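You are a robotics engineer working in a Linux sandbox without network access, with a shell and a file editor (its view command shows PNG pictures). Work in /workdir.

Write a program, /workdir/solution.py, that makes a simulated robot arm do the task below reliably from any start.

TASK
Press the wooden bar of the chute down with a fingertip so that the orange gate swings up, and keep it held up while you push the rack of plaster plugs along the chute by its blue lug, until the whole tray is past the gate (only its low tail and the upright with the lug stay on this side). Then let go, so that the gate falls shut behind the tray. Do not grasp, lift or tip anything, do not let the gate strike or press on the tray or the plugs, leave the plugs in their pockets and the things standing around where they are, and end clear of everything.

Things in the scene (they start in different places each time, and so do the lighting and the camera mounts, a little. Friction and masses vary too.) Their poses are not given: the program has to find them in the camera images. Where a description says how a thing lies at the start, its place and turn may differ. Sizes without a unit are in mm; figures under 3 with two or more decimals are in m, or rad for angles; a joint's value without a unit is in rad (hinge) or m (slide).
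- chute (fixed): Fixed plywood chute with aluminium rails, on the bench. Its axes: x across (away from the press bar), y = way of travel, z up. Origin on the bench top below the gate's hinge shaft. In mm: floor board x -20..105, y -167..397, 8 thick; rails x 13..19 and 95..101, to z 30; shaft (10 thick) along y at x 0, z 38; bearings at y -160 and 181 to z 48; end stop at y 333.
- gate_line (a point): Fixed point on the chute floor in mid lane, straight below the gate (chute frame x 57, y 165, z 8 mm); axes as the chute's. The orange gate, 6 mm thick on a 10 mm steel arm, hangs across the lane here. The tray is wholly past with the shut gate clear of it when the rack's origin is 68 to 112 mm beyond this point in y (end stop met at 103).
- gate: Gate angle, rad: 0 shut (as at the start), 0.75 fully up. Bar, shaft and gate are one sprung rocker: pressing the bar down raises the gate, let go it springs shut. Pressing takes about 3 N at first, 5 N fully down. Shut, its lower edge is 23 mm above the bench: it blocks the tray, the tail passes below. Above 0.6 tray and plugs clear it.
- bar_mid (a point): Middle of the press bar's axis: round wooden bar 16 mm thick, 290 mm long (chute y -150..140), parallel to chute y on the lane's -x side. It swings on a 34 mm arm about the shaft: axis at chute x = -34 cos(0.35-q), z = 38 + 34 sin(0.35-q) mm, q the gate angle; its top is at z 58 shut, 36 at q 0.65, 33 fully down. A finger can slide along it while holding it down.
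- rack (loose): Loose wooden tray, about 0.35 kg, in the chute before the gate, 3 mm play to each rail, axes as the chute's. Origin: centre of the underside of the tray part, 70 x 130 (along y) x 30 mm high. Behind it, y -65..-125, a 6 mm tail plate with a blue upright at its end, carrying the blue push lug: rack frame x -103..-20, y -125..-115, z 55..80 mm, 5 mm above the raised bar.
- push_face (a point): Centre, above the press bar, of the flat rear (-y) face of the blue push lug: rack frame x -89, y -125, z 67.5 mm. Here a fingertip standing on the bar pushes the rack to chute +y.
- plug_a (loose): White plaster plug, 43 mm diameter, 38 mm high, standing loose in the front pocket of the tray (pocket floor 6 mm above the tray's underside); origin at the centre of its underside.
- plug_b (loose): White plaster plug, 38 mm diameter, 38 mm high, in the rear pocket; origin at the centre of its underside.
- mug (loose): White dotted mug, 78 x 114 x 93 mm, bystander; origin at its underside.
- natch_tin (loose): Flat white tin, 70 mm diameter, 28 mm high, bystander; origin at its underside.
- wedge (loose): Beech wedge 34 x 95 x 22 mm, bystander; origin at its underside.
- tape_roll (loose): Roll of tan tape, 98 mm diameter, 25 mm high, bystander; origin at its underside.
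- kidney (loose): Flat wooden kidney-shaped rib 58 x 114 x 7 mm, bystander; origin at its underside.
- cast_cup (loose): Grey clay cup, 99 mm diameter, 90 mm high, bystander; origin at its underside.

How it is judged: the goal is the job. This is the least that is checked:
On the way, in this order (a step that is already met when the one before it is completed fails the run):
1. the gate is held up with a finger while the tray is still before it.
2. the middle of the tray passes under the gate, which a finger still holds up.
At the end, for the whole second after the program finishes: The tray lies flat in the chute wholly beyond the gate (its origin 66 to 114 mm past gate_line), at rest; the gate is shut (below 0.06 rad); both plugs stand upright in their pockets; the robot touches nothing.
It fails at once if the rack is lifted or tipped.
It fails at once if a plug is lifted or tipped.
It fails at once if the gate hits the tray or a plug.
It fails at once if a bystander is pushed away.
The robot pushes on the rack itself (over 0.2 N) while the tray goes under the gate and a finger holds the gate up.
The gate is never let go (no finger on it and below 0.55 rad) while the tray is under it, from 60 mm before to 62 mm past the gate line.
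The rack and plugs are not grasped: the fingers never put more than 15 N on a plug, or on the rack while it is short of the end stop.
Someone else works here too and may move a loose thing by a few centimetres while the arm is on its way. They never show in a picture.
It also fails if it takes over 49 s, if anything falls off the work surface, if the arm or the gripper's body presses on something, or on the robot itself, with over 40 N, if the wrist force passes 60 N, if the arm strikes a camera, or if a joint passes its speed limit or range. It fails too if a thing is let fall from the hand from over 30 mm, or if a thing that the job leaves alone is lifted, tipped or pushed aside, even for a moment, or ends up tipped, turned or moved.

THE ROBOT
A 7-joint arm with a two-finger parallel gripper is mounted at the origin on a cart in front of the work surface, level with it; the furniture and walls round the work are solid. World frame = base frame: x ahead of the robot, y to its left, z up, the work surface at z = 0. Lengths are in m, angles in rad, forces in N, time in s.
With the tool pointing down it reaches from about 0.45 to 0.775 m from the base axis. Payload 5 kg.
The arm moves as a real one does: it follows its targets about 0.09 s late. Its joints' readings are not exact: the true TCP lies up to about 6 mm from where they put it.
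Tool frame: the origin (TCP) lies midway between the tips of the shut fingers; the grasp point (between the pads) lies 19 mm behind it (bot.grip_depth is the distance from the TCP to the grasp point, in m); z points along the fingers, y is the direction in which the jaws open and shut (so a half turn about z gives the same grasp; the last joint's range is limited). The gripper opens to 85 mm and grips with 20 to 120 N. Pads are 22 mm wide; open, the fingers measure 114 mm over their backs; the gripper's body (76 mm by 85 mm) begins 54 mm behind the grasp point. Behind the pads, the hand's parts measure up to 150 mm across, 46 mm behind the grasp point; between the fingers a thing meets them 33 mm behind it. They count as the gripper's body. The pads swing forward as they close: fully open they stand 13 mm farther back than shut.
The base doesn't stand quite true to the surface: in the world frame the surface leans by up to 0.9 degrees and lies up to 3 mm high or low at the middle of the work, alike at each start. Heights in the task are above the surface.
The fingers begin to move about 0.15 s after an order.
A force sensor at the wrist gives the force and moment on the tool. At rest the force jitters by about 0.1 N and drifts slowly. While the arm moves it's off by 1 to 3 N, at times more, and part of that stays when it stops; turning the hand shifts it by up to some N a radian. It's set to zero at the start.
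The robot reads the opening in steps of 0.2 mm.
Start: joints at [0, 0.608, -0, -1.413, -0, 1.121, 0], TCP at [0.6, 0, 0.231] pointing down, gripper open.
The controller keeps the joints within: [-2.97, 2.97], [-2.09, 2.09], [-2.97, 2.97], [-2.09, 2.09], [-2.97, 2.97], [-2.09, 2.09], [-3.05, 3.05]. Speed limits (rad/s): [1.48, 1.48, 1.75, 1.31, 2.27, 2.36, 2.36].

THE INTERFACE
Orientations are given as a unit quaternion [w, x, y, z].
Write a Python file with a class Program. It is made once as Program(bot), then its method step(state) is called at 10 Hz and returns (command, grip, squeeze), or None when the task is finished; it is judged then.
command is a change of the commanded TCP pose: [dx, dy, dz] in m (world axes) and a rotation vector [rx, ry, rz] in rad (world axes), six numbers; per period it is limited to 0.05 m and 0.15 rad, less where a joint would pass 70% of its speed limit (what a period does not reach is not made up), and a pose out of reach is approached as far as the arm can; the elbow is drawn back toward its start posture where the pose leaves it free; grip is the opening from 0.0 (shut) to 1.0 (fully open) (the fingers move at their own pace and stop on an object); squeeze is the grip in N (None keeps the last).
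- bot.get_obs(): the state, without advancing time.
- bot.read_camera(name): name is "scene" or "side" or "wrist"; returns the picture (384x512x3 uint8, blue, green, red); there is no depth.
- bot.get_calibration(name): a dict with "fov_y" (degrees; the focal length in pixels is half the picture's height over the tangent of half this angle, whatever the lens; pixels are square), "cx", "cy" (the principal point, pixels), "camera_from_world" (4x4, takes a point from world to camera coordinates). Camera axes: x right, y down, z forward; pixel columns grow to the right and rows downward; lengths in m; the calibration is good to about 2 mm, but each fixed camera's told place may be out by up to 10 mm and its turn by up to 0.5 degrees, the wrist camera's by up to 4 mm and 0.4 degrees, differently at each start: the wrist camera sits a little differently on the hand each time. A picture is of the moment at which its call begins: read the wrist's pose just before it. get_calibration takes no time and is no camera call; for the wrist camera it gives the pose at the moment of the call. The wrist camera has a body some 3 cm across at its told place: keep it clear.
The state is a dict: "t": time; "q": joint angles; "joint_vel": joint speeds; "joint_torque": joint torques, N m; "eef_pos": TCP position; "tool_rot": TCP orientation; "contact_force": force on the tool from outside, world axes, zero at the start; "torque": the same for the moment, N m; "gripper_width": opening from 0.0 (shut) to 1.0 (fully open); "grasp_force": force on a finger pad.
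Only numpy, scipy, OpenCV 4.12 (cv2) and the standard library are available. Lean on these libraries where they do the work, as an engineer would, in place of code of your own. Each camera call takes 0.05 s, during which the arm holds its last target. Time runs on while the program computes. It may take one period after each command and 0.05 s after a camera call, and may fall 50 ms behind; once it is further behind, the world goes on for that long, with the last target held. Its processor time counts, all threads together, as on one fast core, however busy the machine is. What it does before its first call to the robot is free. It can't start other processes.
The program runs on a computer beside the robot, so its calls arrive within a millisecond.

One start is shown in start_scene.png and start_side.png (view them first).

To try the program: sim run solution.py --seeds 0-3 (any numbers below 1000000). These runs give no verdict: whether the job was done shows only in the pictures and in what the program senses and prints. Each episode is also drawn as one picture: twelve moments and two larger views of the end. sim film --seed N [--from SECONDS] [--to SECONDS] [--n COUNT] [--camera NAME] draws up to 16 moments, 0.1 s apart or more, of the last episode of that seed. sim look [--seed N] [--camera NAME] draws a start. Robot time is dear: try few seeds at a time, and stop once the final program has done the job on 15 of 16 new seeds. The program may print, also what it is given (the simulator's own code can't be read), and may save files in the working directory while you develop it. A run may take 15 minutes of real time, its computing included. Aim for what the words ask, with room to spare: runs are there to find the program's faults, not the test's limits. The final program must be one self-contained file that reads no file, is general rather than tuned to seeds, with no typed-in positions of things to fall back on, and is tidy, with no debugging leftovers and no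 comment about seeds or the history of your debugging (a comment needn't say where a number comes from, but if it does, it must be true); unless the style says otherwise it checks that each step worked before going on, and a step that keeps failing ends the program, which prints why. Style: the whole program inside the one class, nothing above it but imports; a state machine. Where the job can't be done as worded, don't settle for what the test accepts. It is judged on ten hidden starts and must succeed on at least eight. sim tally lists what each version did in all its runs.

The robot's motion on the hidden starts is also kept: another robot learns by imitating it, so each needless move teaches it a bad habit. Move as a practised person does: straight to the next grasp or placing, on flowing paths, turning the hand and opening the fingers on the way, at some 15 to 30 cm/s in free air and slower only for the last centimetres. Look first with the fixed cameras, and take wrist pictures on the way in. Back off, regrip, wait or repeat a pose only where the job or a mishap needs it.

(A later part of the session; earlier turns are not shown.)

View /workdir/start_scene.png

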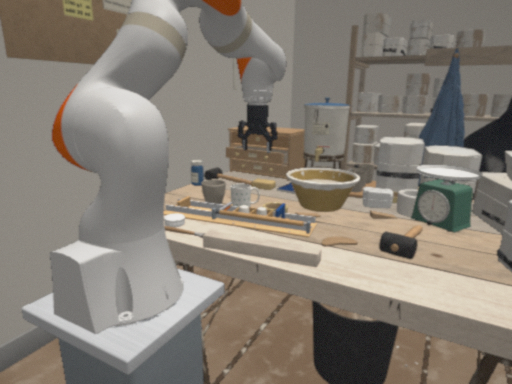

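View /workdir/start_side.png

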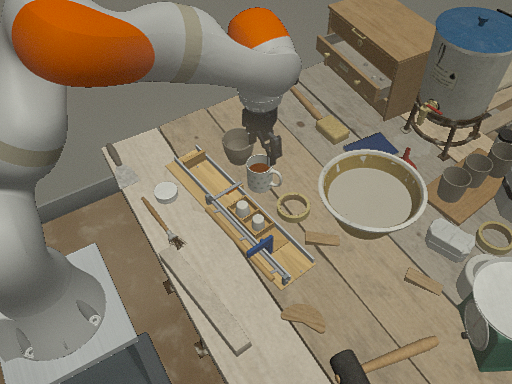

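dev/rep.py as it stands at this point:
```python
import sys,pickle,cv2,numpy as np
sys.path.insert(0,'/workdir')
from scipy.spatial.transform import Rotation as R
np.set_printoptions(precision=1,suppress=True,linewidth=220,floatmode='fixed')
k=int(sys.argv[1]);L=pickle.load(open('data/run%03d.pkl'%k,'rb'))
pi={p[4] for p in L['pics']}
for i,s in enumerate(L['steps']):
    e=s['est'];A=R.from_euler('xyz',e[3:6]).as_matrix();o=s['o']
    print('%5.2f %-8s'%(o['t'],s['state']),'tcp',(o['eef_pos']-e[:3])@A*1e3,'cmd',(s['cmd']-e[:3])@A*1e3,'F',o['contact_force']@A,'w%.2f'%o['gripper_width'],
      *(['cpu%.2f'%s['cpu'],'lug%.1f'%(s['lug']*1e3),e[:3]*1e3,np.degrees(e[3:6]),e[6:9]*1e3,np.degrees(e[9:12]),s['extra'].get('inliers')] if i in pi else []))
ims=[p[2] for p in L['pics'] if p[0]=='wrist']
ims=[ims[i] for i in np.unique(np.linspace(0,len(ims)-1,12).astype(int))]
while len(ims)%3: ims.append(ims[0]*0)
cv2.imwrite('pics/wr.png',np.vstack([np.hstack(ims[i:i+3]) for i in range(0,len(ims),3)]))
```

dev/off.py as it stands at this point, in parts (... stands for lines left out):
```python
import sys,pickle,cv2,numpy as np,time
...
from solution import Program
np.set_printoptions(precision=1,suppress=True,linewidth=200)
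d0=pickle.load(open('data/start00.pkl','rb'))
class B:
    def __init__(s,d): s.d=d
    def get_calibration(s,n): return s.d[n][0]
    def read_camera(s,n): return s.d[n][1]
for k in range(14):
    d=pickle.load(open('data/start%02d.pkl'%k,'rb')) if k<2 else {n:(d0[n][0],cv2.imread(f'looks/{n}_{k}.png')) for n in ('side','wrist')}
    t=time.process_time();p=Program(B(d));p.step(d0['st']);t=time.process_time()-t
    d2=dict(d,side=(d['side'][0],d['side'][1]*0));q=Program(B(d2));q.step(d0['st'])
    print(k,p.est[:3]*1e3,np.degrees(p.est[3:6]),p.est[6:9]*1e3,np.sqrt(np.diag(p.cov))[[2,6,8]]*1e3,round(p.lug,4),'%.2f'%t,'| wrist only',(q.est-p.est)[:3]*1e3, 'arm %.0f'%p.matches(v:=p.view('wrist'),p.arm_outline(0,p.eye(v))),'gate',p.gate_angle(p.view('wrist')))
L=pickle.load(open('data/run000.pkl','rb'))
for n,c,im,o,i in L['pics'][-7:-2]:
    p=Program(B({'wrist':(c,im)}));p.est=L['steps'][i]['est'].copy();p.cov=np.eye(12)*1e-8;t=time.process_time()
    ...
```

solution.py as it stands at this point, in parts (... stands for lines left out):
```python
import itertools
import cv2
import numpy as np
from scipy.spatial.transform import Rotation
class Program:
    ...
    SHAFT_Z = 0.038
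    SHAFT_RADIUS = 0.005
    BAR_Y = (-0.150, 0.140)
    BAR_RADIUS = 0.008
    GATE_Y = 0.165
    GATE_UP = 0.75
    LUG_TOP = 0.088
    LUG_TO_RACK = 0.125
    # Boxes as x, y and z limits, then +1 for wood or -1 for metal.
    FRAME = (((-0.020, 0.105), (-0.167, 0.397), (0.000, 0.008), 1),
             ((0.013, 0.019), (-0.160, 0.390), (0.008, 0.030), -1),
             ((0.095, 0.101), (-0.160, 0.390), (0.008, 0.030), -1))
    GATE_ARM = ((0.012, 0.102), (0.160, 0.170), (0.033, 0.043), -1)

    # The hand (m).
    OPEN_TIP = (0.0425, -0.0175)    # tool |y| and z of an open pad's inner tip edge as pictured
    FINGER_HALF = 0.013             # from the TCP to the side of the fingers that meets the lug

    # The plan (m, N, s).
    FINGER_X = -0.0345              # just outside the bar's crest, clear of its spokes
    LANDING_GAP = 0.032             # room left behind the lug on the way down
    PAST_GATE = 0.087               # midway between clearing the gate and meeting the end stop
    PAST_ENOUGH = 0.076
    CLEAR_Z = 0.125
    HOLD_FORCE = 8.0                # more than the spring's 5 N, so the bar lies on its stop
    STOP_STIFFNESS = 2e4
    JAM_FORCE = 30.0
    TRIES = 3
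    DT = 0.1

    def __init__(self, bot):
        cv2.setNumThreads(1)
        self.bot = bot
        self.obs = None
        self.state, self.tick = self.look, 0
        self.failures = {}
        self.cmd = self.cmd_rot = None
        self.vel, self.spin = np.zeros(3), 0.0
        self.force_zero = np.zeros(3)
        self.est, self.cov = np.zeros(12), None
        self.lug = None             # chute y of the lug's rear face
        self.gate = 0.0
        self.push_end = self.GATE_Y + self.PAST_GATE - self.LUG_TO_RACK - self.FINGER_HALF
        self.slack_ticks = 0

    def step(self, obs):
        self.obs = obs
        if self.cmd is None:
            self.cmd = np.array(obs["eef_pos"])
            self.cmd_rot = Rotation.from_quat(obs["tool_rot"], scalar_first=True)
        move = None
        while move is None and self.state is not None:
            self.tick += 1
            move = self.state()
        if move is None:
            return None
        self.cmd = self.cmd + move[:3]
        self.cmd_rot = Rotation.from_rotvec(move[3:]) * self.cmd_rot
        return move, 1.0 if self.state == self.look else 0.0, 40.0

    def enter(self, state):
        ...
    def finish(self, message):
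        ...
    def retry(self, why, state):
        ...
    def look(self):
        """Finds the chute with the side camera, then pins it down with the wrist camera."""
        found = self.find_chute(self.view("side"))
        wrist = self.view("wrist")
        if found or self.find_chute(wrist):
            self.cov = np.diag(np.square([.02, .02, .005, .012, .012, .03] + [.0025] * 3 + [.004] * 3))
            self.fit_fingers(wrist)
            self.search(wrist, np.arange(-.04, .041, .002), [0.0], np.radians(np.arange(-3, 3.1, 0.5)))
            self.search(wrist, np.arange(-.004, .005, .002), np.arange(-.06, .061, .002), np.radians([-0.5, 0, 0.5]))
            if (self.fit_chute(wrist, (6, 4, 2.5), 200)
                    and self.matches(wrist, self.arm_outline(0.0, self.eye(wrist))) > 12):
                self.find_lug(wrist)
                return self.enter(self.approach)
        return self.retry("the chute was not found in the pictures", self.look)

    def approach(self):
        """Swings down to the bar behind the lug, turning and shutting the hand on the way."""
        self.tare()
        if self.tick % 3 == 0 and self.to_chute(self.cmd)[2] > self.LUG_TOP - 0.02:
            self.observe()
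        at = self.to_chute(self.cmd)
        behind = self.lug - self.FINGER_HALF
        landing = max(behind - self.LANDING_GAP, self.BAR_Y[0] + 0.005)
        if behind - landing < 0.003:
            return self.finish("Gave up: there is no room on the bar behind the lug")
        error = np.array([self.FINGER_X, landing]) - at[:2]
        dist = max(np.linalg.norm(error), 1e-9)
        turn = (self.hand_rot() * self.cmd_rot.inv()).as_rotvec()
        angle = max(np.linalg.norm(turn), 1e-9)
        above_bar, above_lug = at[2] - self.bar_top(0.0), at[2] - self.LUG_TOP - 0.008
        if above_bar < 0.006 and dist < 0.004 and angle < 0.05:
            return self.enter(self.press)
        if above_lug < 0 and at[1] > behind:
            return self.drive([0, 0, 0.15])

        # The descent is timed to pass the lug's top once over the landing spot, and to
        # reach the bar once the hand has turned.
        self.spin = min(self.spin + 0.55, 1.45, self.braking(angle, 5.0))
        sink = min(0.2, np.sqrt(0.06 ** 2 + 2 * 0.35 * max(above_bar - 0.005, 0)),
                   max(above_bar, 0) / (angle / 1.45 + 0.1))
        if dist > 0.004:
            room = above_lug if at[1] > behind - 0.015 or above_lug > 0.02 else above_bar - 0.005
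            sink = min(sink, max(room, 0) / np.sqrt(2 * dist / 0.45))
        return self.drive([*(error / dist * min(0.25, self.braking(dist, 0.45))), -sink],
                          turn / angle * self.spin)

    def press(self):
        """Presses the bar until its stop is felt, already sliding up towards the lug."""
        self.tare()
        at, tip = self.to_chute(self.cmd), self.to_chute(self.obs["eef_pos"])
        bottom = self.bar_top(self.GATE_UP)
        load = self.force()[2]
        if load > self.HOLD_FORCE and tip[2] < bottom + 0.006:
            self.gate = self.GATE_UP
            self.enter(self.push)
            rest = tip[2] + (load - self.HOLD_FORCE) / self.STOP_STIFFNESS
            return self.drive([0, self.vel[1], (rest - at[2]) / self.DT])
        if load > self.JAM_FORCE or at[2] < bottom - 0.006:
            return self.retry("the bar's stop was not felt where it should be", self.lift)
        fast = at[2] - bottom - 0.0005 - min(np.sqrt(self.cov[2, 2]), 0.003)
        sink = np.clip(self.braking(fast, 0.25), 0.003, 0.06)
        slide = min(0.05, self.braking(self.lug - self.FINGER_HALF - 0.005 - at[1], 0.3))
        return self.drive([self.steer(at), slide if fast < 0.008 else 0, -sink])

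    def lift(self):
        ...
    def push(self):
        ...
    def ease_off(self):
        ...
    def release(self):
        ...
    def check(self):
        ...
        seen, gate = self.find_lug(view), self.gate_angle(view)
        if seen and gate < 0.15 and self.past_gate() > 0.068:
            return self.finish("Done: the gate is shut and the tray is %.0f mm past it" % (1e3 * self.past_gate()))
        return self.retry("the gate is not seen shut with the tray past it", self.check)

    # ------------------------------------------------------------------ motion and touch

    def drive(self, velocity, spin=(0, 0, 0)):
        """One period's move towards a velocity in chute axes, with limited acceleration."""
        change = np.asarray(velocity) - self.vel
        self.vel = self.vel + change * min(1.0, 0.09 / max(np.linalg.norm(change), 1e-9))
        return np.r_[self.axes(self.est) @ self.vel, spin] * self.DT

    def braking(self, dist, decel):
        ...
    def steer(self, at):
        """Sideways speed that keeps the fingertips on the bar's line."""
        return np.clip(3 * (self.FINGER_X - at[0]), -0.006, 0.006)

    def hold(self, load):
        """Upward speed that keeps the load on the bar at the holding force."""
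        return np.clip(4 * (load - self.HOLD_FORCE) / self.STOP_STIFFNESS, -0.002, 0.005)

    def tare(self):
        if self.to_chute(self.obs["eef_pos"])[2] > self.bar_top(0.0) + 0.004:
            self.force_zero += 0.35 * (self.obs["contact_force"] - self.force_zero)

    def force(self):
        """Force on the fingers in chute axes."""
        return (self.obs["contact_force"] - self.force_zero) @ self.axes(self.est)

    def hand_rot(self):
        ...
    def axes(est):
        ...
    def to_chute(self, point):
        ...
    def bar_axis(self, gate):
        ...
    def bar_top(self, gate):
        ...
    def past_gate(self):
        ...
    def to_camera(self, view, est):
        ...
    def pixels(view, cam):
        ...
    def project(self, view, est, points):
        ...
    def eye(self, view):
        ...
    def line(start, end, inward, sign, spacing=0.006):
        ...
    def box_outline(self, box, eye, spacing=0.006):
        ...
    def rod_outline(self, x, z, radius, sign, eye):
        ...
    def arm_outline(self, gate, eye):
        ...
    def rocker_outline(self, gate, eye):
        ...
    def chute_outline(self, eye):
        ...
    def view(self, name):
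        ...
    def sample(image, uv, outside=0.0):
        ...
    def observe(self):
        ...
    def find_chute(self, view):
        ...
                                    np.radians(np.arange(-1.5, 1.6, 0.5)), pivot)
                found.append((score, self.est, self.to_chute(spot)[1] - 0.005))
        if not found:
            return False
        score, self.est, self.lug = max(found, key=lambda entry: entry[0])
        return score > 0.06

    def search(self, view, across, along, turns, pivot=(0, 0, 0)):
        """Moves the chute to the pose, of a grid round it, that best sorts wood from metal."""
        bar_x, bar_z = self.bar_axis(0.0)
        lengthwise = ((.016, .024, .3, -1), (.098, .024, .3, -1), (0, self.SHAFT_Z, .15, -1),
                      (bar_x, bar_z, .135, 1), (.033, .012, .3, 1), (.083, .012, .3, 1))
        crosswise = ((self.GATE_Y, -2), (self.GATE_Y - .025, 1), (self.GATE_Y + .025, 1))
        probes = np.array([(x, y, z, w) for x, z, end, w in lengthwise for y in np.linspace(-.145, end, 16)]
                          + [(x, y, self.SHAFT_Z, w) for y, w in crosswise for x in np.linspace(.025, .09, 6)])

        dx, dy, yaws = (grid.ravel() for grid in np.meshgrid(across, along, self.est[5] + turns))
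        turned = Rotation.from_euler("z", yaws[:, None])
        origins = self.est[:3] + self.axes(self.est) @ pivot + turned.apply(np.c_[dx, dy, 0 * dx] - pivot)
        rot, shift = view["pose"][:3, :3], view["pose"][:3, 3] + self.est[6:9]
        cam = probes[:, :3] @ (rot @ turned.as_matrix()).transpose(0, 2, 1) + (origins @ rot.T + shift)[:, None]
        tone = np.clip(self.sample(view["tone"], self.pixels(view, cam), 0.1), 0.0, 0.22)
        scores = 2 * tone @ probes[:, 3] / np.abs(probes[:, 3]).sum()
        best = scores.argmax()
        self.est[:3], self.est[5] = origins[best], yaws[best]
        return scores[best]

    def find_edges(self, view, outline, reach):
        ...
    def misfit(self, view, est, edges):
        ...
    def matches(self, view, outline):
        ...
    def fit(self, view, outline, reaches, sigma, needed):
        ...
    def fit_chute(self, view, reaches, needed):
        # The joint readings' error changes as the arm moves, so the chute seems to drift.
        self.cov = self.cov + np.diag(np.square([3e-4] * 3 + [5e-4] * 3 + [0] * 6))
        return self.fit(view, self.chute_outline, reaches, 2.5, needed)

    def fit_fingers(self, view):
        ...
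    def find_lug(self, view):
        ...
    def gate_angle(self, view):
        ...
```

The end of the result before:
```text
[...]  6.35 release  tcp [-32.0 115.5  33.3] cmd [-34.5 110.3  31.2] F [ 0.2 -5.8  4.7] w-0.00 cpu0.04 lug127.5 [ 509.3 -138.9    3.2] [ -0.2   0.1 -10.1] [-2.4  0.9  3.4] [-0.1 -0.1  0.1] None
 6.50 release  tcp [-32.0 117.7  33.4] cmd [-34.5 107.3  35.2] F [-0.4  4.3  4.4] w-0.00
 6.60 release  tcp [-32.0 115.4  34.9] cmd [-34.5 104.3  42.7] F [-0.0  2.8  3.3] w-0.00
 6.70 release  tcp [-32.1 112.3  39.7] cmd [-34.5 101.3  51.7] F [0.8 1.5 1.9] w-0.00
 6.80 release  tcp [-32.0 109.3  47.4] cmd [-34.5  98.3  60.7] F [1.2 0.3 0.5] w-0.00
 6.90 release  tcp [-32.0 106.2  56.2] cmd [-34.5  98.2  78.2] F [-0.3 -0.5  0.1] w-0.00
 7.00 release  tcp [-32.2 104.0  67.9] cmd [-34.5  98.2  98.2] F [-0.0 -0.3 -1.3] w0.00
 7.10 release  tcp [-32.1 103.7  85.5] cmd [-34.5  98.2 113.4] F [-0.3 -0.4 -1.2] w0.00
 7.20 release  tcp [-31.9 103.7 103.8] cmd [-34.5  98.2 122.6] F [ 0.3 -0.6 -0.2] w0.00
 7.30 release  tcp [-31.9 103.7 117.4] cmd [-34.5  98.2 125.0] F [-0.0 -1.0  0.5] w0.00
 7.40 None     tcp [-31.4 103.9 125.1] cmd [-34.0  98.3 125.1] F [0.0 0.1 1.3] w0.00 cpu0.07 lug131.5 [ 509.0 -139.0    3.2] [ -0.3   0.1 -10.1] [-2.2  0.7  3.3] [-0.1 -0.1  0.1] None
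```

```bash
cd /workdir; cat > dev/lag.py <<'E'
import pickle,numpy as np
np.set_printoptions(precision=1,suppress=True,linewidth=200)
for k in (0,2):
  S=pickle.load(open('data/run%03d.pkl'%k,'rb'))['steps']
  for tau in (.07,.08,.085,.09,.1):
    lag=np.zeros(3);prev=S[0]['o']['eef_pos'];E=[]
    for a,b in zip(S[:-1],S[1:]):
        dt=b['o']['t']-a['o']['t'];mv=a['cmd']-prev;prev=a['cmd']
        lag=lag*np.exp(-dt/tau)+mv*tau/.1*(1-np.exp(-.1/tau))
        E.append(b['o']['eef_pos']-(a['cmd']-lag))
    E=np.array(E)*1e3;print(k,tau,abs(E).max(0),E.std(0))
    if tau==.085 and k==2: print(E[:22].T)
E
python3 dev/lag.py
```

```text
0 0.07 [2.4 1.6 2.2] [0.5 0.6 0.6]
0 0.08 [1.4 1.4 1.1] [0.3 0.3 0.3]
0 0.085 [1.4 1.3 1.8] [0.3 0.3 0.5]
0 0.09 [2.  1.2 2.6] [0.4 0.3 0.7]
0 0.1 [3.6 1.3 4.1] [0.7 0.5 1.3]
2 0.07 [2.8 1.7 2. ] [0.7 0.7 0.7]
2 0.08 [1.5 0.8 1.5] [0.4 0.3 0.4]
2 0.085 [1.7 1.2 2.1] [0.4 0.4 0.6]
[[ 0.7  0.8  1.  -0.1 -1.1 -0.5 -1.3 -1.7 -0.9 -0.8 -0.8 -0.2 -0.  -0.  -0.3 -0.3 -0.3 -0.1  0.   0.1  0.1  0.2]
 [ 0.4  0.3  0.2 -0.4 -0.9 -0.6 -1.  -1.2 -0.8 -0.7 -0.5 -0.2  0.1  0.   0.   0.1 -0.6 -0.2  0.   0.1  0.1  0.4]
 [ 0.4  0.4  0.3 -0.5 -1.1 -0.4 -0.8 -1.1 -0.3 -0.3 -1.4 -1.  -1.2 -1.1 -0.7 -0.6 -0.6 -0.7 -0.5 -0.2 -0.   0. ]]
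2 0.09 [2.5 1.5 2.8] [0.6 0.6 0.9]
2 0.1 [4.2 2.3 4.2] [1.1 1.1 1.5]
```

```bash
cd /workdir; python3 - <<'E'
s=open('solution.py').read()
def rep(a,b):
    global s
    assert s.count(a)==1,a
    s=s.replace(a,b)
rep('''        self.obs = obs
        if self.cmd is None:
            self.cmd = np.array(obs["eef_pos"])
            self.cmd_rot = Rotation.from_quat(obs["tool_rot"], scalar_first=True)
        move = None
''','''        self.follow(obs)
        self.obs = obs
        move = None
''')
rep('''        self.cmd = self.cmd + move[:3]
''','''        self.last_move = move
        self.cmd = self.cmd + move[:3]
''')
rep('''        self.cmd = self.cmd_rot = None
''','''        self.cmd = self.cmd_rot = None
        self.last_move, self.behind = np.zeros(6), np.zeros(6)
''')
rep('''    def drive(self, velocity''','''    def follow(self, obs):
        """Keeps the record of the commanded pose true, should the controller cut a move short."""
        rot = Rotation.from_quat(obs["tool_rot"], scalar_first=True)
        if self.obs is None:
            self.cmd, self.cmd_rot = np.array(obs["eef_pos"]), rot
            return
        self.trail = (self.trail * np.exp((self.obs["t"] - obs["t"]) / self.LAG)
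                      + self.last_move * self.LAG / self.DT * (1 - np.exp(-self.DT / self.LAG)))
        error = np.r_[obs["eef_pos"] - self.cmd, (rot * self.cmd_rot.inv()).as_rotvec()] + self.trail
        self.cmd = self.cmd + 0.3 * error[:3]
        self.cmd_rot = Rotation.from_rotvec(0.3 * error[3:]) * self.cmd_rot

    def drive(self, velocity''')
rep("self.last_move, self.behind =","self.last_move, self.trail =")
rep('''    DT = 0.1
''','''    DT = 0.1
    LAG = 0.08                      # time constant with which the arm trails its target
''')
rep('''        self.spin = min(self.spin + 0.55, 1.45, self.braking(angle, 5.0))
''','''        # The last joint must also make up for the base's swing, and stay below its speed cap.
        top_spin = min(1.45, 1.58 - abs(self.vel[1]) / np.hypot(*self.cmd[:2]))
        self.spin = min(self.spin + 0.55, top_spin, self.braking(angle, 5.0))
''')
rep('''        # The descent is timed to pass the lug's top once over the landing spot, and to
        # reach the bar once the hand has turned.
''','')
rep('''        sink = min(0.2, np.sqrt''','''        # The descent is timed to pass the lug's top once over the landing spot, and to
        # reach the bar once the hand has turned.
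        sink = min(0.2, np.sqrt''')
rep("(angle / 1.45 + 0.1)","(angle / top_spin + 0.1)")
rep("(0.0425, -0.0175)","(0.0425, -0.0163)")
rep('''        fast = at[2] - bottom - 0.0005 - min(np.sqrt(self.cov[2, 2]), 0.003)
        sink = np.clip(self.braking(fast, 0.25), 0.003, 0.06)
        slide = min(0.05,''','''        fast = at[2] - bottom - min(np.sqrt(self.cov[2, 2]), 0.003)
        sink = np.clip(self.braking(fast, 0.25), 0.004, 0.06)
        slide = min(0.04,''')
rep('''        self.cov = self.cov + np.diag(np.square([3e-4] * 3''','''        self.cov = self.cov + np.diag(np.square([3e-4] * 3''')
open('solution.py','w').write(s)
E
OMP_NUM_THREADS=1 python3 dev/off.py | head -3
cat > dev/sum.py <<'E'
import sys,pickle,cv2,numpy as np
sys.path.insert(0,'/workdir')
from solution import Program
from scipy.spatial.transform import Rotation as R
np.set_printoptions(precision=1,suppress=True,linewidth=220,floatmode='fixed')
tiles=[]
for k in range(int(sys.argv[1]),int(sys.argv[2])+1):
    L=pickle.load(open('data/run%03d.pkl'%k,'rb'));S=L['steps']
    def ch(s):
        e=s['est'];A=R.from_euler('xyz',e[3:6]).as_matrix();return (s['o']['eef_pos']-e[:3])@A*1e3,s['o']['contact_force']@A
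    st=[s['state'] for s in S];t={n:S[st.index(n)]['o']['t'] for n in ('press','push','release') if n in st}
    pu=[ch(s) for s in S if s['state']=='push'];P=np.array([p[0] for p in pu]);F=np.array([p[1] for p in pu])
    lugs=np.array([S[p[4]]['lug'] for p in L['pics'] if p[0]=='wrist' and S[p[4]]['state']=='approach'])*1e3
    print(k,'t',np.array([*t.values(),S[-1]['o']['t']]),'stop z %.1f y %.0f'%(P[0,2],P[0,1]),'x',np.array([P[:,0].min(),P[:,0].max()]),'z',np.array([P[:,2].min(),P[:,2].max()]),
      'Fz',np.percentile(F[:,2],[0,50,100]),'drag %.0f'%(-F[:,1].min()),'cpu %.2f'%max(s['cpu'] for s in S[1:]),'lug',lugs,'end %.0f'%(S[-1]['lug']*1e3-40))
    W=[p for p in L['pics'] if p[0]=='wrist'];sd=[p for p in L['pics'] if p[0]=='side']
    land=[p for p in W if S[p[4]]['state']=='approach'][-1]
    tiles.append(np.hstack([land[2][:330,130:450],W[-2][2][:330,130:512],W[-1][2][:330,150:512],cv2.resize(sd[-1][2][90:255,150:330],None,fx=2,fy=2)]))
for i in range(0,len(tiles),4): cv2.imwrite('pics/sum%d.png'%(i//4),np.vstack(tiles[i:i+4]))
E
cat solution.py dev/wrap.txt > dev/try.py; sim run dev/try.py --seeds 2,10,12,4 | grep -v drawn;  python3 dev/sum.py 3 6
```

View /workdir/pics/sum0.png

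```text
0 [519.3  92.6   1.4] [-0.1  0.3 -3.1] [ 0.9  0.3 -1. ] [1.1 0.6 0.9] -0.081 0.23 | wrist only [ 0. -0.  0.] arm 19 gate 0.0
1 [554.8  41.3   1.8] [-0.1  0.2 10.9] [-2.8  0.1 -0.4] [1.1 0.6 0.9] -0.0735 0.18 | wrist only [0.  0.1 0. ] arm 19 gate 0.0
2 [525.1 -55.9   1.2] [ -0.5   0.2 -11. ] [ 0.4  0.1 -0.2] [2.4 0.9 2.2] -0.057 0.17 | wrist only [-0.  -0.1 -0. ] arm 26 gate 0.0
seed 2: ran (7.7 s)
  peaks (forces smoothed over 0.04 s; joint_speed as a share of its limit): {'wrist_N': 17.38, 'joint_speed': 0.62}
  printed:
    Done: the gate is shut and the tray is 88 mm past it
    log 6
seed 10: ran (7.45 s)
  peaks (forces smoothed over 0.04 s; joint_speed as a share of its limit): {'wrist_N': 12.66, 'joint_speed': 0.62}
  printed:
    Done: the gate is shut and the tray is 87 mm past it
    log 3
seed 12: ran (7.85 s)
  peaks (forces smoothed over 0.04 s; joint_speed as a share of its limit): {'wrist_N': 19.95, 'joint_speed': 0.62}
  printed:
    Done: the gate is shut and the tray is 88 mm past it
    log 5
seed 4: ran (7.9 s)
  peaks (forces smoothed over 0.04 s; joint_speed as a share of its limit): {'wrist_N': 16.18, 'joint_speed': 0.64}
  printed:
    Done: the gate is shut and the tray is 87 mm past it
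    log 4
4 run
3 t [2.0 2.8 5.0 6.0] stop z 33.5 y -87 x [-34.8 -34.1] z [32.8 33.8] Fz [4.2 6.0 8.0] drag 10 cpu 0.08 lug [-56.5 -56.5 -56.5 -56.5 -55.5 -55.0] end 87
4 t [1.7 3.1 5.4 6.5] stop z 31.3 y -84 x [-34.7 -34.2] z [31.3 31.9] Fz [ 4.4  8.1 14.8] drag 12 cpu 0.08 lug [-69.4 -68.8 -68.0 -66.5 -66.0] end 87
5 t [1.9 3.0 5.3 6.4] stop z 32.4 y -101 x [-34.7 -34.0] z [32.0 32.7] Fz [ 4.4  7.4 12.8] drag 13 cpu 0.08 lug [-76.5 -78.0 -79.4 -81.0 -81.0 -81.0] end 88
6 t [1.7 2.9 5.2 6.2] stop z 33.2 y -80 x [-34.9 -34.2] z [33.2 34.1] Fz [ 4.1  9.6 11.1] drag 15 cpu 0.07 lug [-56.5 -61.3 -62.0 -64.0 -62.0] end 88
```

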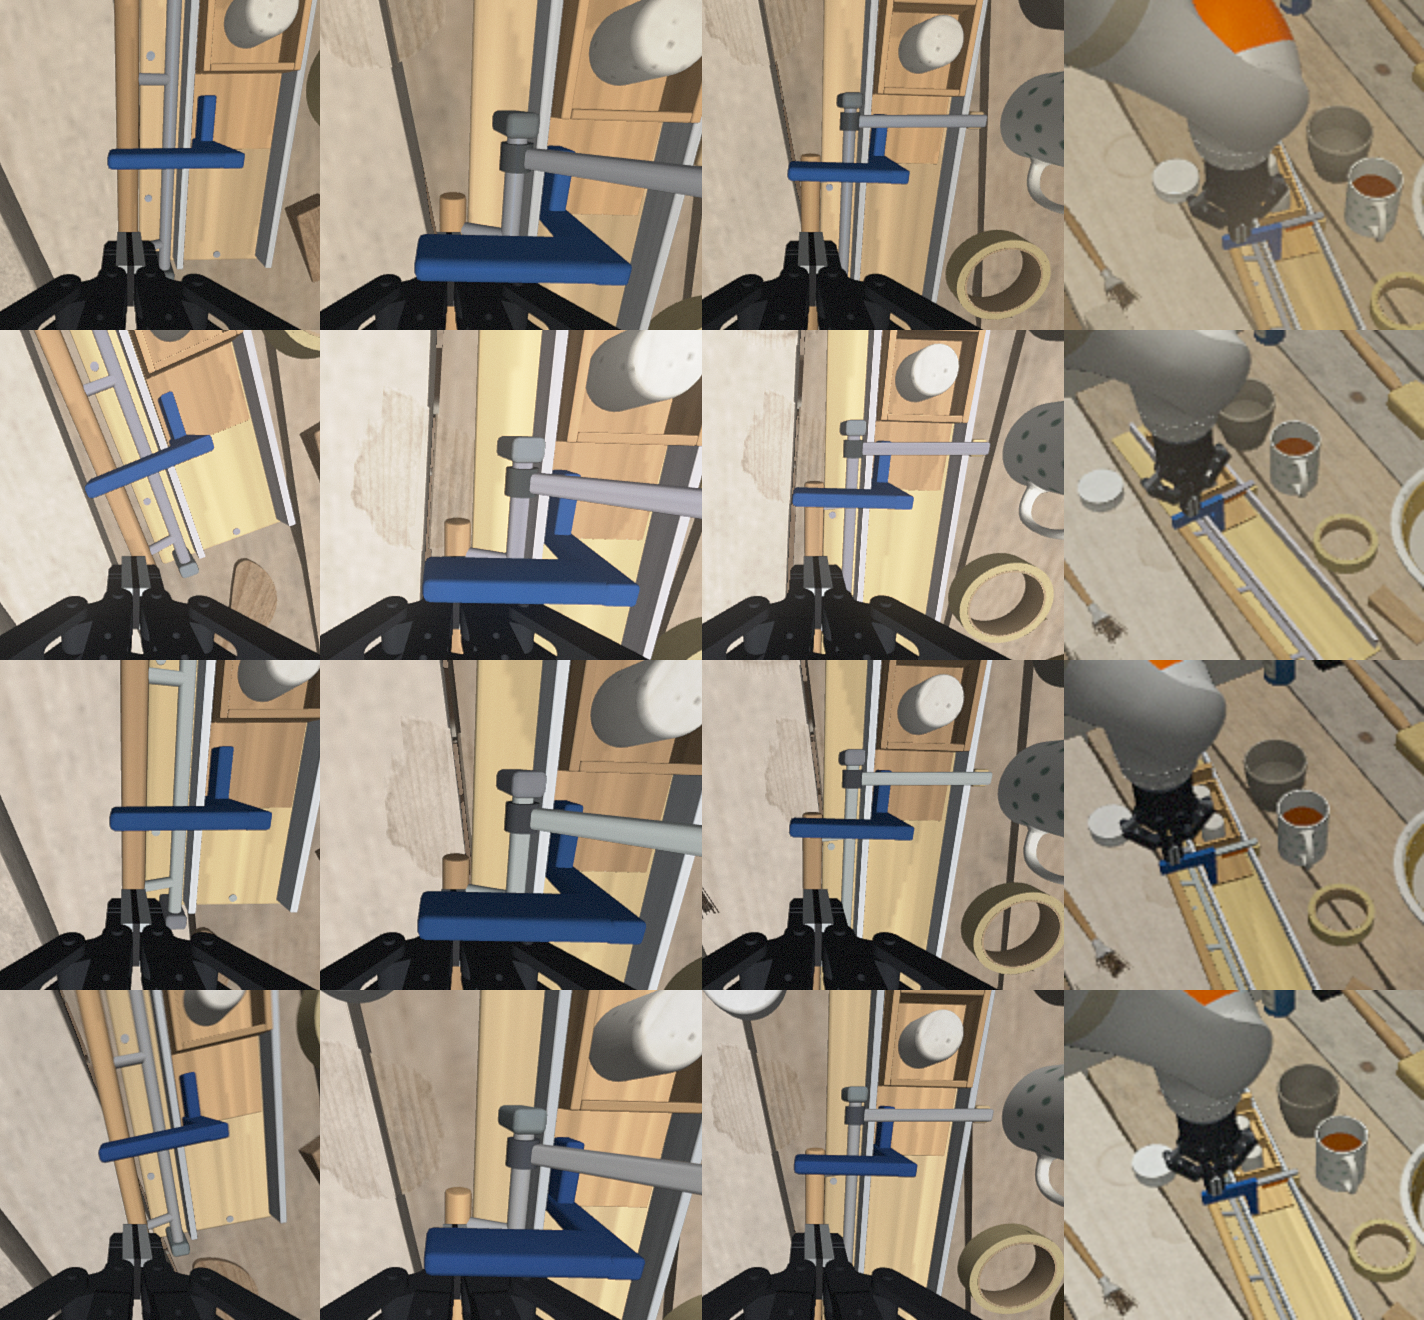

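```bash
cd /workdir; python3 - <<'E'
s=open('solution.py').read()
def rep(a,b):
    global s
    assert s.count(a)==1,a
    s=s.replace(a,b)
rep("return move, 1.0 if self.state == self.look else 0.0, 40.0","return move, 0.0, self.SQUEEZE")
rep('''    FINGER_HALF = 0.013 ''','''    FINGER_HALF = 0.013 ''')
rep('''    HOLD_FORCE = 8.0 ''','''    SQUEEZE = 40.0                  # the fingers only shut on each other
    HOLD_FORCE = 8.0 ''')
rep("    STOP_STIFFNESS = 2e4\n","    STOP_STIFFNESS = 2e4            # N/m, of the fingers against the bar on its stop\n")
rep("LANDING_GAP = 0.032             # room left behind the lug on the way down","LANDING_GAP = 0.040             # room left behind the lug, in case someone moves the rack")
rep("slide = min(0.04,","slide = min(0.05,")
rep("# tool |y| and z of an open pad's inner tip edge as pictured","# tool |y| and z of an open pad's inner tip edge, calibrated")
a=s.index('        found = self.find_chute(self.view("side"))');b=s.index('        return self.retry("the chute was not found')
s=s[:a]+'''        side, wrist = self.view("side"), self.view("wrist")
        if any(self.find_chute(view) and self.pin_down(wrist) for view in (side, wrist)):
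            return self.enter(self.approach)
'''+s[b:]
rep('''    def search(self, view''','''    def pin_down(self, view):
        """Refines a rough pose in the first wrist picture; tells whether the model really fits."""
        self.cov = np.diag(np.square([.02, .02, .005, .012, .012, .03] + [.0025] * 3 + [.004] * 3))
        self.fit_fingers(view)
        self.search(view, np.arange(-.04, .041, .002), [0.0], np.radians(np.arange(-3, 3.1, 0.5)))
        self.search(view, np.arange(-.004, .005, .002), np.arange(-.06, .061, .002), np.radians([-0.5, 0, 0.5]))
        if not self.fit_chute(view, (6, 4, 2.5), 200):
            return False
        self.find_lug(view)
        return self.matches(view, self.arm_outline(0.0, self.eye(view))) > 9

    def search(self, view''')
rep('''    def tare(self):
''','''    def tare(self):
        """Tracks the force sensor's offset for as long as the fingertips are above the bar."""
''')
open('solution.py','w').write(s)
E
cat >> dev/off.py <<'E'
for k in (2,5,10,11):
    d={n:(d0[n][0],cv2.imread(f'looks/{n}_{k}.png')) for n in ('side','wrist')}
    p=Program(B(d));p.step(d0['st']);v=p.view('wrist');e=p.est.copy();r=[]
    for dy in (-.03,-.02,-.01,0,.01,.02,.03):
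        p.est=e.copy();p.est[:3]+=p.axes(e)[:,1]*dy;r.append(p.matches(v,p.arm_outline(0,p.eye(v))))
    print(k,np.array(r))
E
OMP_NUM_THREADS=1 python3 dev/off.py | cut -c1-150
cat > dev/fault.txt <<'E'

Logged = Program
class Program(Logged):
    nl = 0; jam = False
    def find_lug(s, v):
        r = Logged.find_lug(s, v); s.nl += 1
        if s.nl <= 3: s.lug += 0.04
        return r
    def force(s):
        f = Logged.force(s)
        if s.state == s.press and not s.failures and s.tick == 4: f[2] = 35; s.obs = dict(s.obs, eef_pos=s.obs['eef_pos'] + 0)
        if s.state == s.push and s.tick == 12 and not s.jam: s.jam = True; f[1] = -35
        return f
E
cat solution.py dev/wrap.txt dev/fault.txt > dev/tryf.py; sim run dev/tryf.py --seeds 13;  python3 dev/rep.py 7 | cut -c1-135
```

```text
0 [519.3  92.6   1.4] [-0.1  0.3 -3.1] [ 0.9  0.3 -1. ] [1.1 0.6 0.9] -0.081 0.20 | wrist only [ 0. -0.  0.] arm 19 gate 0.0
1 [554.8  41.3   1.8] [-0.1  0.2 10.9] [-2.8  0.1 -0.4] [1.1 0.6 0.9] -0.0735 0.24 | wrist only [0.  0.1 0. ] arm 19 gate 0.0
2 [525.1 -55.9   1.2] [ -0.5   0.2 -11. ] [ 0.4  0.1 -0.2] [2.4 0.9 2.2] -0.057 0.22 | wrist only [-0.  -0.1 -0. ] arm 26 gate 0.0
3 [501.5 -20.    0.8] [-0.2  0.4  1.6] [-0.2  0.5 -1.5] [1.  0.6 0.9] -0.076 0.21 | wrist only [-0. -0.  0.] arm 20 gate 0.0
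4 [540.4 -25.1   2.3] [-0.3  0.2  3.1] [-0.2 -1.   3.1] [1.1 0.6 0.9] -0.069 0.16 | wrist only [-0. -0. -0.] arm 18 gate 0.0
5 [591.9  20.7   2.1] [-0.3 -0.2 -6.1] [ 0.7 -0.4  1.5] [1.  0.6 0.9] -0.0765 0.16 | wrist only [0. 0. 0.] arm 19 gate 0.0
6 [558.7 -48.    2. ] [-0.3  0.1 -3.6] [ 0.8  0.9 -2.7] [0.9 0.6 0.9] -0.068 0.17 | wrist only [-0.  0.  0.] arm 23 gate 0.0
7 [568.3  33.8   2.1] [-0.4  0.1 -7.2] [-1.3  0.3 -0.9] [1.  0.6 0.9] -0.057 0.17 | wrist only [-0.1 -0.1 -0. ] arm 18 gate 0.0
8 [535.1  45.7   1. ] [-0.4  0.2  6.6] [-1.5  0.3 -0.9] [1.1 0.6 0.9] -0.074 0.16 | wrist only [-0.   0.1  0. ] arm 22 gate 0.0
9 [574.4 -39.3   2.8] [-0.4 -0.1 -0.9] [ 1.3  0.2 -0.5] [1.  0.6 0.9] -0.071 0.16 | wrist only [-0.  0.  0.] arm 22 gate 0.0
10 [ 506.2 -138.5    1.6] [ -0.2   0.2 -10.2] [-2.6 -0.6  1.7] [1.1 0.6 0.9] -0.0565 0.15 | wrist only [0. 0. 0.] arm 38 gate 0.0
11 [500.5  18.7   1. ] [ -0.4   0.4 -12.5] [ 0.8 -0.4  1.1] [1.  0.6 0.9] -0.053 0.14 | wrist only [-0. -0. -0.] arm 20 gate 0.0
12 [485.4 -36.9   1.9] [-0.3  0.2 -8.7] [-0.7  0.5 -1.7] [1.2 0.6 0.9] -0.077 0.15 | wrist only [0.  0.1 0. ] arm 25 gate 0.0
13 [596.6  27.1   2. ] [-0.3 -0.4 -6.6] [ 1.6  0.5 -1.4] [1.  0.6 0.9] -0.0547 0.15 | wrist only [-0. -0. -0.] arm 19 gate 0.0
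6.8 0.75 0.06431135800000032
7.35 0.75 0.06131571700000027
7.9 0.6749999999999999 0.061306845999999915
8.45 0.75 0.05998743599999923
9.9 0.0 0.06286940699999999
2 [ 7.8  1.3  1.6 26.4  2.5  1.2  1.4]
5 [ 0.9  3.2  0.4 19.   0.9  0.9  0.9]
10 [ 0.9  1.6  1.1 37.6  1.   0.8  1. ]
11 [ 0.   7.3  0.5 20.1  0.8  0.   0. ]
seed 13: ran (9.7 s)
  peaks (forces smoothed over 0.04 s; joint_speed as a share of its limit): {'wrist_N': 18.64, 'joint_speed': 0.62}
  printed:
    Trying again: the bar's stop was not felt where it should be
    Trying again: the rack is stuck; the gate is still held up
    Done: the gate is shut and the tray is 86 mm past it
    log 7
seed 13 drawn, picture: /workdir/pics/film_10_13.png
1 run
 0.00 approach tcp [  8.0 -27.9 229.2] cmd [  2.8 -32.8 223.8] F [0.0 0.0 0.0] w1.00 cpu0.23 lug-14.5 [596.6  27.1   1.9] [-0.3 -0.4 -6
 0.20 approach tcp [  6.4 -29.4 227.4] cmd [ -7.4 -42.2 212.8] F [1.5 0.7 1.2] w1.00
 0.30 approach tcp [  1.1 -35.6 220.7] cmd [-18.3 -53.2 197.7] F [1.1 0.8 0.6] w0.94 cpu0.05 lug-14.7 [596.4  27.2   1.9] [-0.4 -0.6 -6
 0.45 approach tcp [ -9.9 -45.9 208.0] cmd [-27.1 -61.1 182.8] F [2.3 1.2 1.6] w0.69
 0.55 approach tcp [-20.4 -55.3 193.7] cmd [-32.8 -66.2 167.1] F [ 0.8  0.1 -0.8] w0.51
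 0.65 approach tcp [-28.4 -62.5 178.7] cmd [-34.5 -67.0 151.3] F [ 0.0 -0.5  0.1] w0.33 cpu0.05 lug-14.0 [596.4  27.3   1.8] [-0.3 -0.6
 0.80 approach tcp [-33.3 -66.5 162.2] cmd [-34.5 -67.0 135.7] F [ 1.7 -0.4  1.7] w0.06
 0.90 approach tcp [-34.3 -66.9 147.5] cmd [-34.5 -67.0 120.0] F [ 0.2 -1.1 -0.6] w0.00
 1.00 approach tcp [-34.0 -66.7 132.0] cmd [-34.2 -74.6 108.8] F [0.7 0.1 0.4] w0.00 cpu0.05 lug-54.9 [596.0  27.3   1.7] [-0.3 -0.6 -6
 1.15 approach tcp [-34.1 -69.0 116.7] cmd [-34.3 -88.3 104.1] F [1.1 1.1 1.4] w0.00
 1.25 approach tcp [-34.2 -78.0 108.3] cmd [-34.4 -99.5  90.6] F [ 0.3  1.0 -1.4] w0.00
 1.35 approach tcp [-34.3 -90.9 100.6] cmd [ -34.5 -105.3   75.7] F [-0.3  0.1  0.9] w0.00 cpu0.05 lug-53.0 [596.1  27.5   1.6] [-0.3 -
 1.50 approach tcp [ -34.4 -101.6   86.5] cmd [ -34.5 -106.0   64.6] F [1.5 0.3 2.1] w0.00
 1.60 approach tcp [ -34.5 -105.2   73.5] cmd [ -34.5 -106.0   57.7] F [ 0.9 -0.2 -0.2] w0.00
 1.70 press    tcp [ -34.6 -105.8   63.3] cmd [ -34.5 -106.0   51.4] F [ 1.1 -0.5 -0.2] w0.00
 1.80 press    tcp [ -34.6 -105.7   56.4] cmd [ -34.5 -106.0   45.3] F [-6.3 -0.1  8.8] w-0.00
 1.90 press    tcp [ -35.0 -105.7   50.4] cmd [ -34.6 -105.9   39.4] F [-5.5 -0.8  6.4] w-0.00
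 2.00 lift     tcp [ -34.9 -105.7   44.4] cmd [ -34.7 -105.8   42.4] F [-4.2 -0.7  5.3] w-0.00
 2.10 lift     tcp [ -35.0 -105.7   41.2] cmd [ -34.7 -105.8   54.1] F [-2.3 -0.1  2.3] w-0.00
 2.20 lift     tcp [ -34.7 -105.7   46.3] cmd [ -34.7 -105.7   68.9] F [ 1.1 -0.1 -0.3] w0.00
 2.30 lift     tcp [ -34.5 -105.7   58.5] cmd [ -34.7 -105.7   83.9] F [ 0.5 -0.4 -0.5] w0.00
 2.40 lift     tcp [ -34.4 -105.7   73.2] cmd [ -34.6 -105.7   99.2] F [-0.2 -0.5 -0.1] w0.00
 2.50 lift     tcp [ -34.4 -105.7   88.2] cmd [ -34.5 -105.7  113.1] F [0.8 0.3 0.6] w0.00
 2.60 lift     tcp [ -34.3 -105.7  102.8] cmd [ -34.5 -105.7  122.0] F [ 0.4 -0.2  0.8] w0.00
 2.70 lift     tcp [ -34.3 -105.7  115.0] cmd [ -34.4 -105.7  125.0] F [1.1 0.1 0.6] w0.00
 2.80 approach tcp [ -34.3 -105.7  122.4] cmd [ -34.5 -105.8  119.3] F [0.8 0.1 1.3] w0.00 cpu0.06 lug-53.0 [596.2  27.5   1.4] [-0.3 -
 2.95 approach tcp [ -34.3 -105.7  123.0] cmd [ -34.5 -106.0  104.2] F [0.9 0.1 1.2] w0.00
 3.05 approach tcp [ -34.3 -105.8  114.7] cmd [ -34.5 -106.0   86.5] F [0.1 0.0 1.3] w0.00 cpu0.04 lug-53.0 [596.2  27.6   1.1] [-0.2 -
 3.20 approach tcp [ -34.4 -106.0   98.2] cmd [ -34.5 -106.0   72.2] F [ 1.0 -0.1  2.3] w0.00
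 3.30 approach tcp [ -34.6 -106.0   82.5] cmd [ -34.5 -106.0   61.8] F [ 0.2 -0.7 -0.2] w0.00
 3.40 press    tcp [ -34.7 -106.0   69.3] cmd [ -34.5 -106.0   55.4] F [ 0.6 -0.0 -1.0] w0.00
 3.50 press    tcp [ -34.8 -106.0   60.2] cmd [ -34.6 -106.0   49.0] F [-0.3  0.2 -0.6] w0.00
 3.60 press    tcp [ -35.1 -106.0   53.9] cmd [ -34.7 -106.0   42.9] F [-5.8 -0.0  6.5] w-0.00
 3.70 press    tcp [ -35.0 -106.0   47.9] cmd [ -34.7 -106.0   37.2] F [-5.3 -0.4  4.9] w-0.00
 3.80 press    tcp [ -34.9 -106.0   41.9] cmd [ -34.7 -101.0   34.0] F [-4.1 -0.4  5.4] w-0.00
 3.90 press    tcp [ -34.6 -104.8   37.0] cmd [-34.6 -96.3  33.5] F [-0.2 -5.8  4.7] w-0.00
 4.00 press    tcp [ -34.3 -100.2   34.6] cmd [-34.5 -91.4  33.1] F [ 0.9 -5.6  4.7] w-0.00
 4.10 press    tcp [-34.2 -95.2  33.9] cmd [-34.4 -86.3  32.8] F [ 0.7 -5.3  4.6] w-0.00
 4.20 press    tcp [-34.2 -90.2  33.5] cmd [-34.4 -81.3  32.5] F [ 0.4 -4.8  4.5] w-0.00
 4.30 press    tcp [-34.2 -85.2  33.1] cmd [-34.4 -76.3  32.2] F [ 1.0 -5.6  5.0] w-0.00
 4.40 push     tcp [-34.2 -80.6  32.8] cmd [-34.3 -71.4  33.1] F [  0.8 -12.9  12.3] w-0.00
 4.50 push     tcp [-34.1 -75.9  32.9] cmd [-34.3 -65.5  33.2] F [  0.8 -10.5   9.7] w-0.00
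 4.60 push     tcp [-34.3 -70.0  33.2] cmd [-34.4 -57.0  33.1] F [ 0.6 -4.9  4.7] w-0.00
 4.70 push     tcp [-34.4 -63.3  33.2] cmd [-34.4 -46.0  33.1] F [-0.0 -7.4  4.6] w-0.00
 4.80 push     tcp [-34.4 -54.4  33.2] cmd [-34.4 -35.1  33.1] F [ 0.1 -8.1  5.7] w-0.00
 4.90 push     tcp [-34.4 -43.5  33.1] cmd [-34.5 -24.1  33.0] F [ 0.7 -7.8  5.0] w-0.00
 5.00 push     tcp [-34.5 -32.5  33.1] cmd [-34.5 -13.0  33.0] F [-0.1 -7.5  5.8] w-0.00
 5.10 push     tcp [-34.5 -21.6  33.0] cmd [-34.5  -1.9  32.9] F [ 0.2 -8.9  6.2] w-0.00
 5.20 push     tcp [-34.2 -10.6  32.8] cmd [-34.3   9.1  32.8] F [ 0.2 -8.4  6.9] w-0.00 cpu0.03 lug1.5 [595.9  27.6   1.2] [-0.2 -0.5 
 5.35 push     tcp [-34.2   1.0  32.8] cmd [-34.4  20.0  32.8] F [  0.2 -11.8   7.8] w-0.00
 5.45 push     tcp [-34.3  11.3  32.8] cmd [-34.4  30.9  32.8] F [-0.5 -8.9  7.3] w-0.00
 5.55 push     tcp [-34.3  22.4  32.8] cmd [-34.4  42.0  32.8] F [ 0.2 -9.8  7.7] w-0.00
 5.65 ease_off tcp [-34.4  33.4  32.8] cmd [-34.4  44.0  32.8] F [-0.5 -9.3  6.9] w-0.00
 5.75 ease_off tcp [-34.5  41.8  32.8] cmd [-34.4  41.9  32.8] F [ 0.9 -7.9  6.6] w-0.00
 5.85 ease_off tcp [-34.4  43.1  32.8] cmd [-34.4  39.7  32.8] F [ 0.4 -2.5  7.3] w-0.00
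 5.95 ease_off tcp [-34.4  41.9  32.8] cmd [-34.4  37.4  32.7] F [0.1 5.9 5.9] w-0.00
 6.05 push     tcp [-34.4  39.5  32.8] cmd [-34.4  37.5  32.7] F [0.9 5.8 6.2] w-0.00
 6.15 push     tcp [-34.4  37.8  32.8] cmd [-34.4  39.9  32.7] F [0.5 6.3 6.3] w-0.00
 6.25 push     tcp [-34.4  38.1  32.8] cmd [-34.5  44.7  32.7] F [ 0.5 -3.6  8.0] w-0.00
 6.35 push     tcp [-34.4  40.2  32.7] cmd [-34.5  51.8  32.7] F [  0.9 -10.1   9.1] w-0.00
 6.45 push     tcp [-34.4  45.6  32.7] cmd [-34.5  61.5  32.8] F [  1.1 -12.4   9.7] w-0.00
 6.55 push     tcp [-34.4  53.6  32.7] cmd [-34.5  72.3  32.8] F [  1.2 -11.6   8.6] w-0.00
 6.65 push     tcp [-34.5  63.8  32.7] cmd [-34.5  83.3  32.8] F [  0.2 -11.1   8.0] w-0.00
 6.75 push     tcp [-34.2  75.0  32.8] cmd [-34.3  94.6  32.8] F [ -0.0 -11.0   8.4] w-0.00 cpu0.04 lug87.5 [595.7  27.4   1.2] [-0.2 -
 6.90 push     tcp [-34.2  86.7  32.8] cmd [-34.3 103.2  32.8] F [ -0.6 -12.6   8.6] w-0.00
 7.00 push     tcp [-34.3  96.4  32.8] cmd [-34.4 109.5  32.8] F [  1.4 -10.2   7.1] w-0.00
 7.10 push     tcp [-34.3 104.5  32.8] cmd [-34.4 113.2  32.8] F [ 1.3 -9.6  6.5] w-0.00
 7.20 release  tcp [-34.2 110.0  32.8] cmd [-34.3 110.3  33.3] F [ 1.3 -9.9  7.9] w-0.00 cpu0.04 lug122.5 [595.6  27.5   1.2] [-0.2 -0.
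 7.35 release  tcp [-34.2 112.2  32.9] cmd [-34.3 107.5  37.2] F [1.2 0.5 4.5] w0.00
 7.45 release  tcp [-34.4 110.3  34.5] cmd [-34.3 104.7  44.6] F [0.1 3.7 3.6] w-0.00
 7.55 release  tcp [-34.5 107.2  39.2] cmd [-34.4 101.8  53.5] F [0.9 2.2 2.4] w-0.00
 7.65 release  tcp [-34.4 104.1  46.9] cmd [-34.4  98.8  62.5] F [1.3 1.0 1.4] w0.00
 7.75 release  tcp [-34.4 101.0  55.7] cmd [-34.4  98.6  80.1] F [ 1.1 -0.2  0.9] w0.00
 7.85 release  tcp [-34.6  98.8  67.3] cmd [-34.4  98.4  99.9] F [ 0.5 -0.3 -0.9] w0.00
 7.95 release  tcp [-34.5  98.5  85.0] cmd [-34.5  98.4 114.5] F [ 1.3 -0.5 -0.6] w0.00
 8.05 release  tcp [-34.3  98.6 103.1] cmd [-34.4  98.4 123.3] F [ 0.6 -0.7  1.2] w0.00
 8.15 release  tcp [-34.3  98.6 116.2] cmd [-34.4  98.5 125.0] F [0.8 0.3 1.2] w0.00
 8.25 None     tcp [-33.9  98.9 123.1] cmd [-34.0  98.8 125.5] F [ 0.6 -0.2  0.7] w0.00 cpu0.10 lug126.0 [595.4  27.3   1.1] [-0.2 -0.5
```

```bash
cd /workdir; python3 - <<'E'
s=open('solution.py').read()
a='''        if load > self.HOLD_FORCE and tip[2] < bottom + 0.006:
'''
b='''        # Higher up than expected, only a clearly larger load is taken for the stop.
        if tip[2] < bottom + 0.006 and load > self.HOLD_FORCE * (1.0 if tip[2] < bottom + 0.002 else 1.6):
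'''
assert a in s
open('solution.py','w').write(s.replace(a,b))
E
cat > dev/flat.py <<'E'
import sys,pickle,cv2,numpy as np
sys.path.insert(0,'/workdir')
from solution import Program
class B:
    def get_calibration(s,n): return s.c
    def read_camera(s,n): return s.im
b=B();p=Program(b);rows=[]
for k in (4,5,6):
    L=pickle.load(open('data/run%03d.pkl'%k,'rb'));S=L['steps'];row=[]
    W=[q for q in L['pics'] if q[0]=='wrist' and S[q[4]]['state'] in('push','release')]
    for n,c,im,o,i in W[:3]:
        b.c,b.im=c,im;v=p.view(n);e=S[i]['est'];y=S[i]['lug'];big=cv2.resize(im,None,fx=2,fy=2)
        # flat rack, yawed until its corners meet the rails
        def T(P):
            P=np.array(P,float)/1e3;a=-0.028;r=np.array([[np.cos(a),-np.sin(a),0],[np.sin(a),np.cos(a),0],[0,0,1]])
            return (P-[0,-.03,0])@r.T+[.057,y+.095-.002,.008]
        for P in ([[-103,-125,80],[-20,-125,80],[-20,-115,80],[-103,-115,80]],[[-35,-65,30],[35,-65,30],[35,65,30],[-35,65,30]]):
            cv2.polylines(big,[np.round(p.project(v,e,T(P))*2).astype(np.int32)],True,(0,255,0))
        row.append(big[:620,440:])
    rows.append(np.hstack(row))
cv2.imwrite('pics/flat.png',np.vstack(rows)[:1240])
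E
python3 dev/flat.py
```

View /workdir/pics/flat.png

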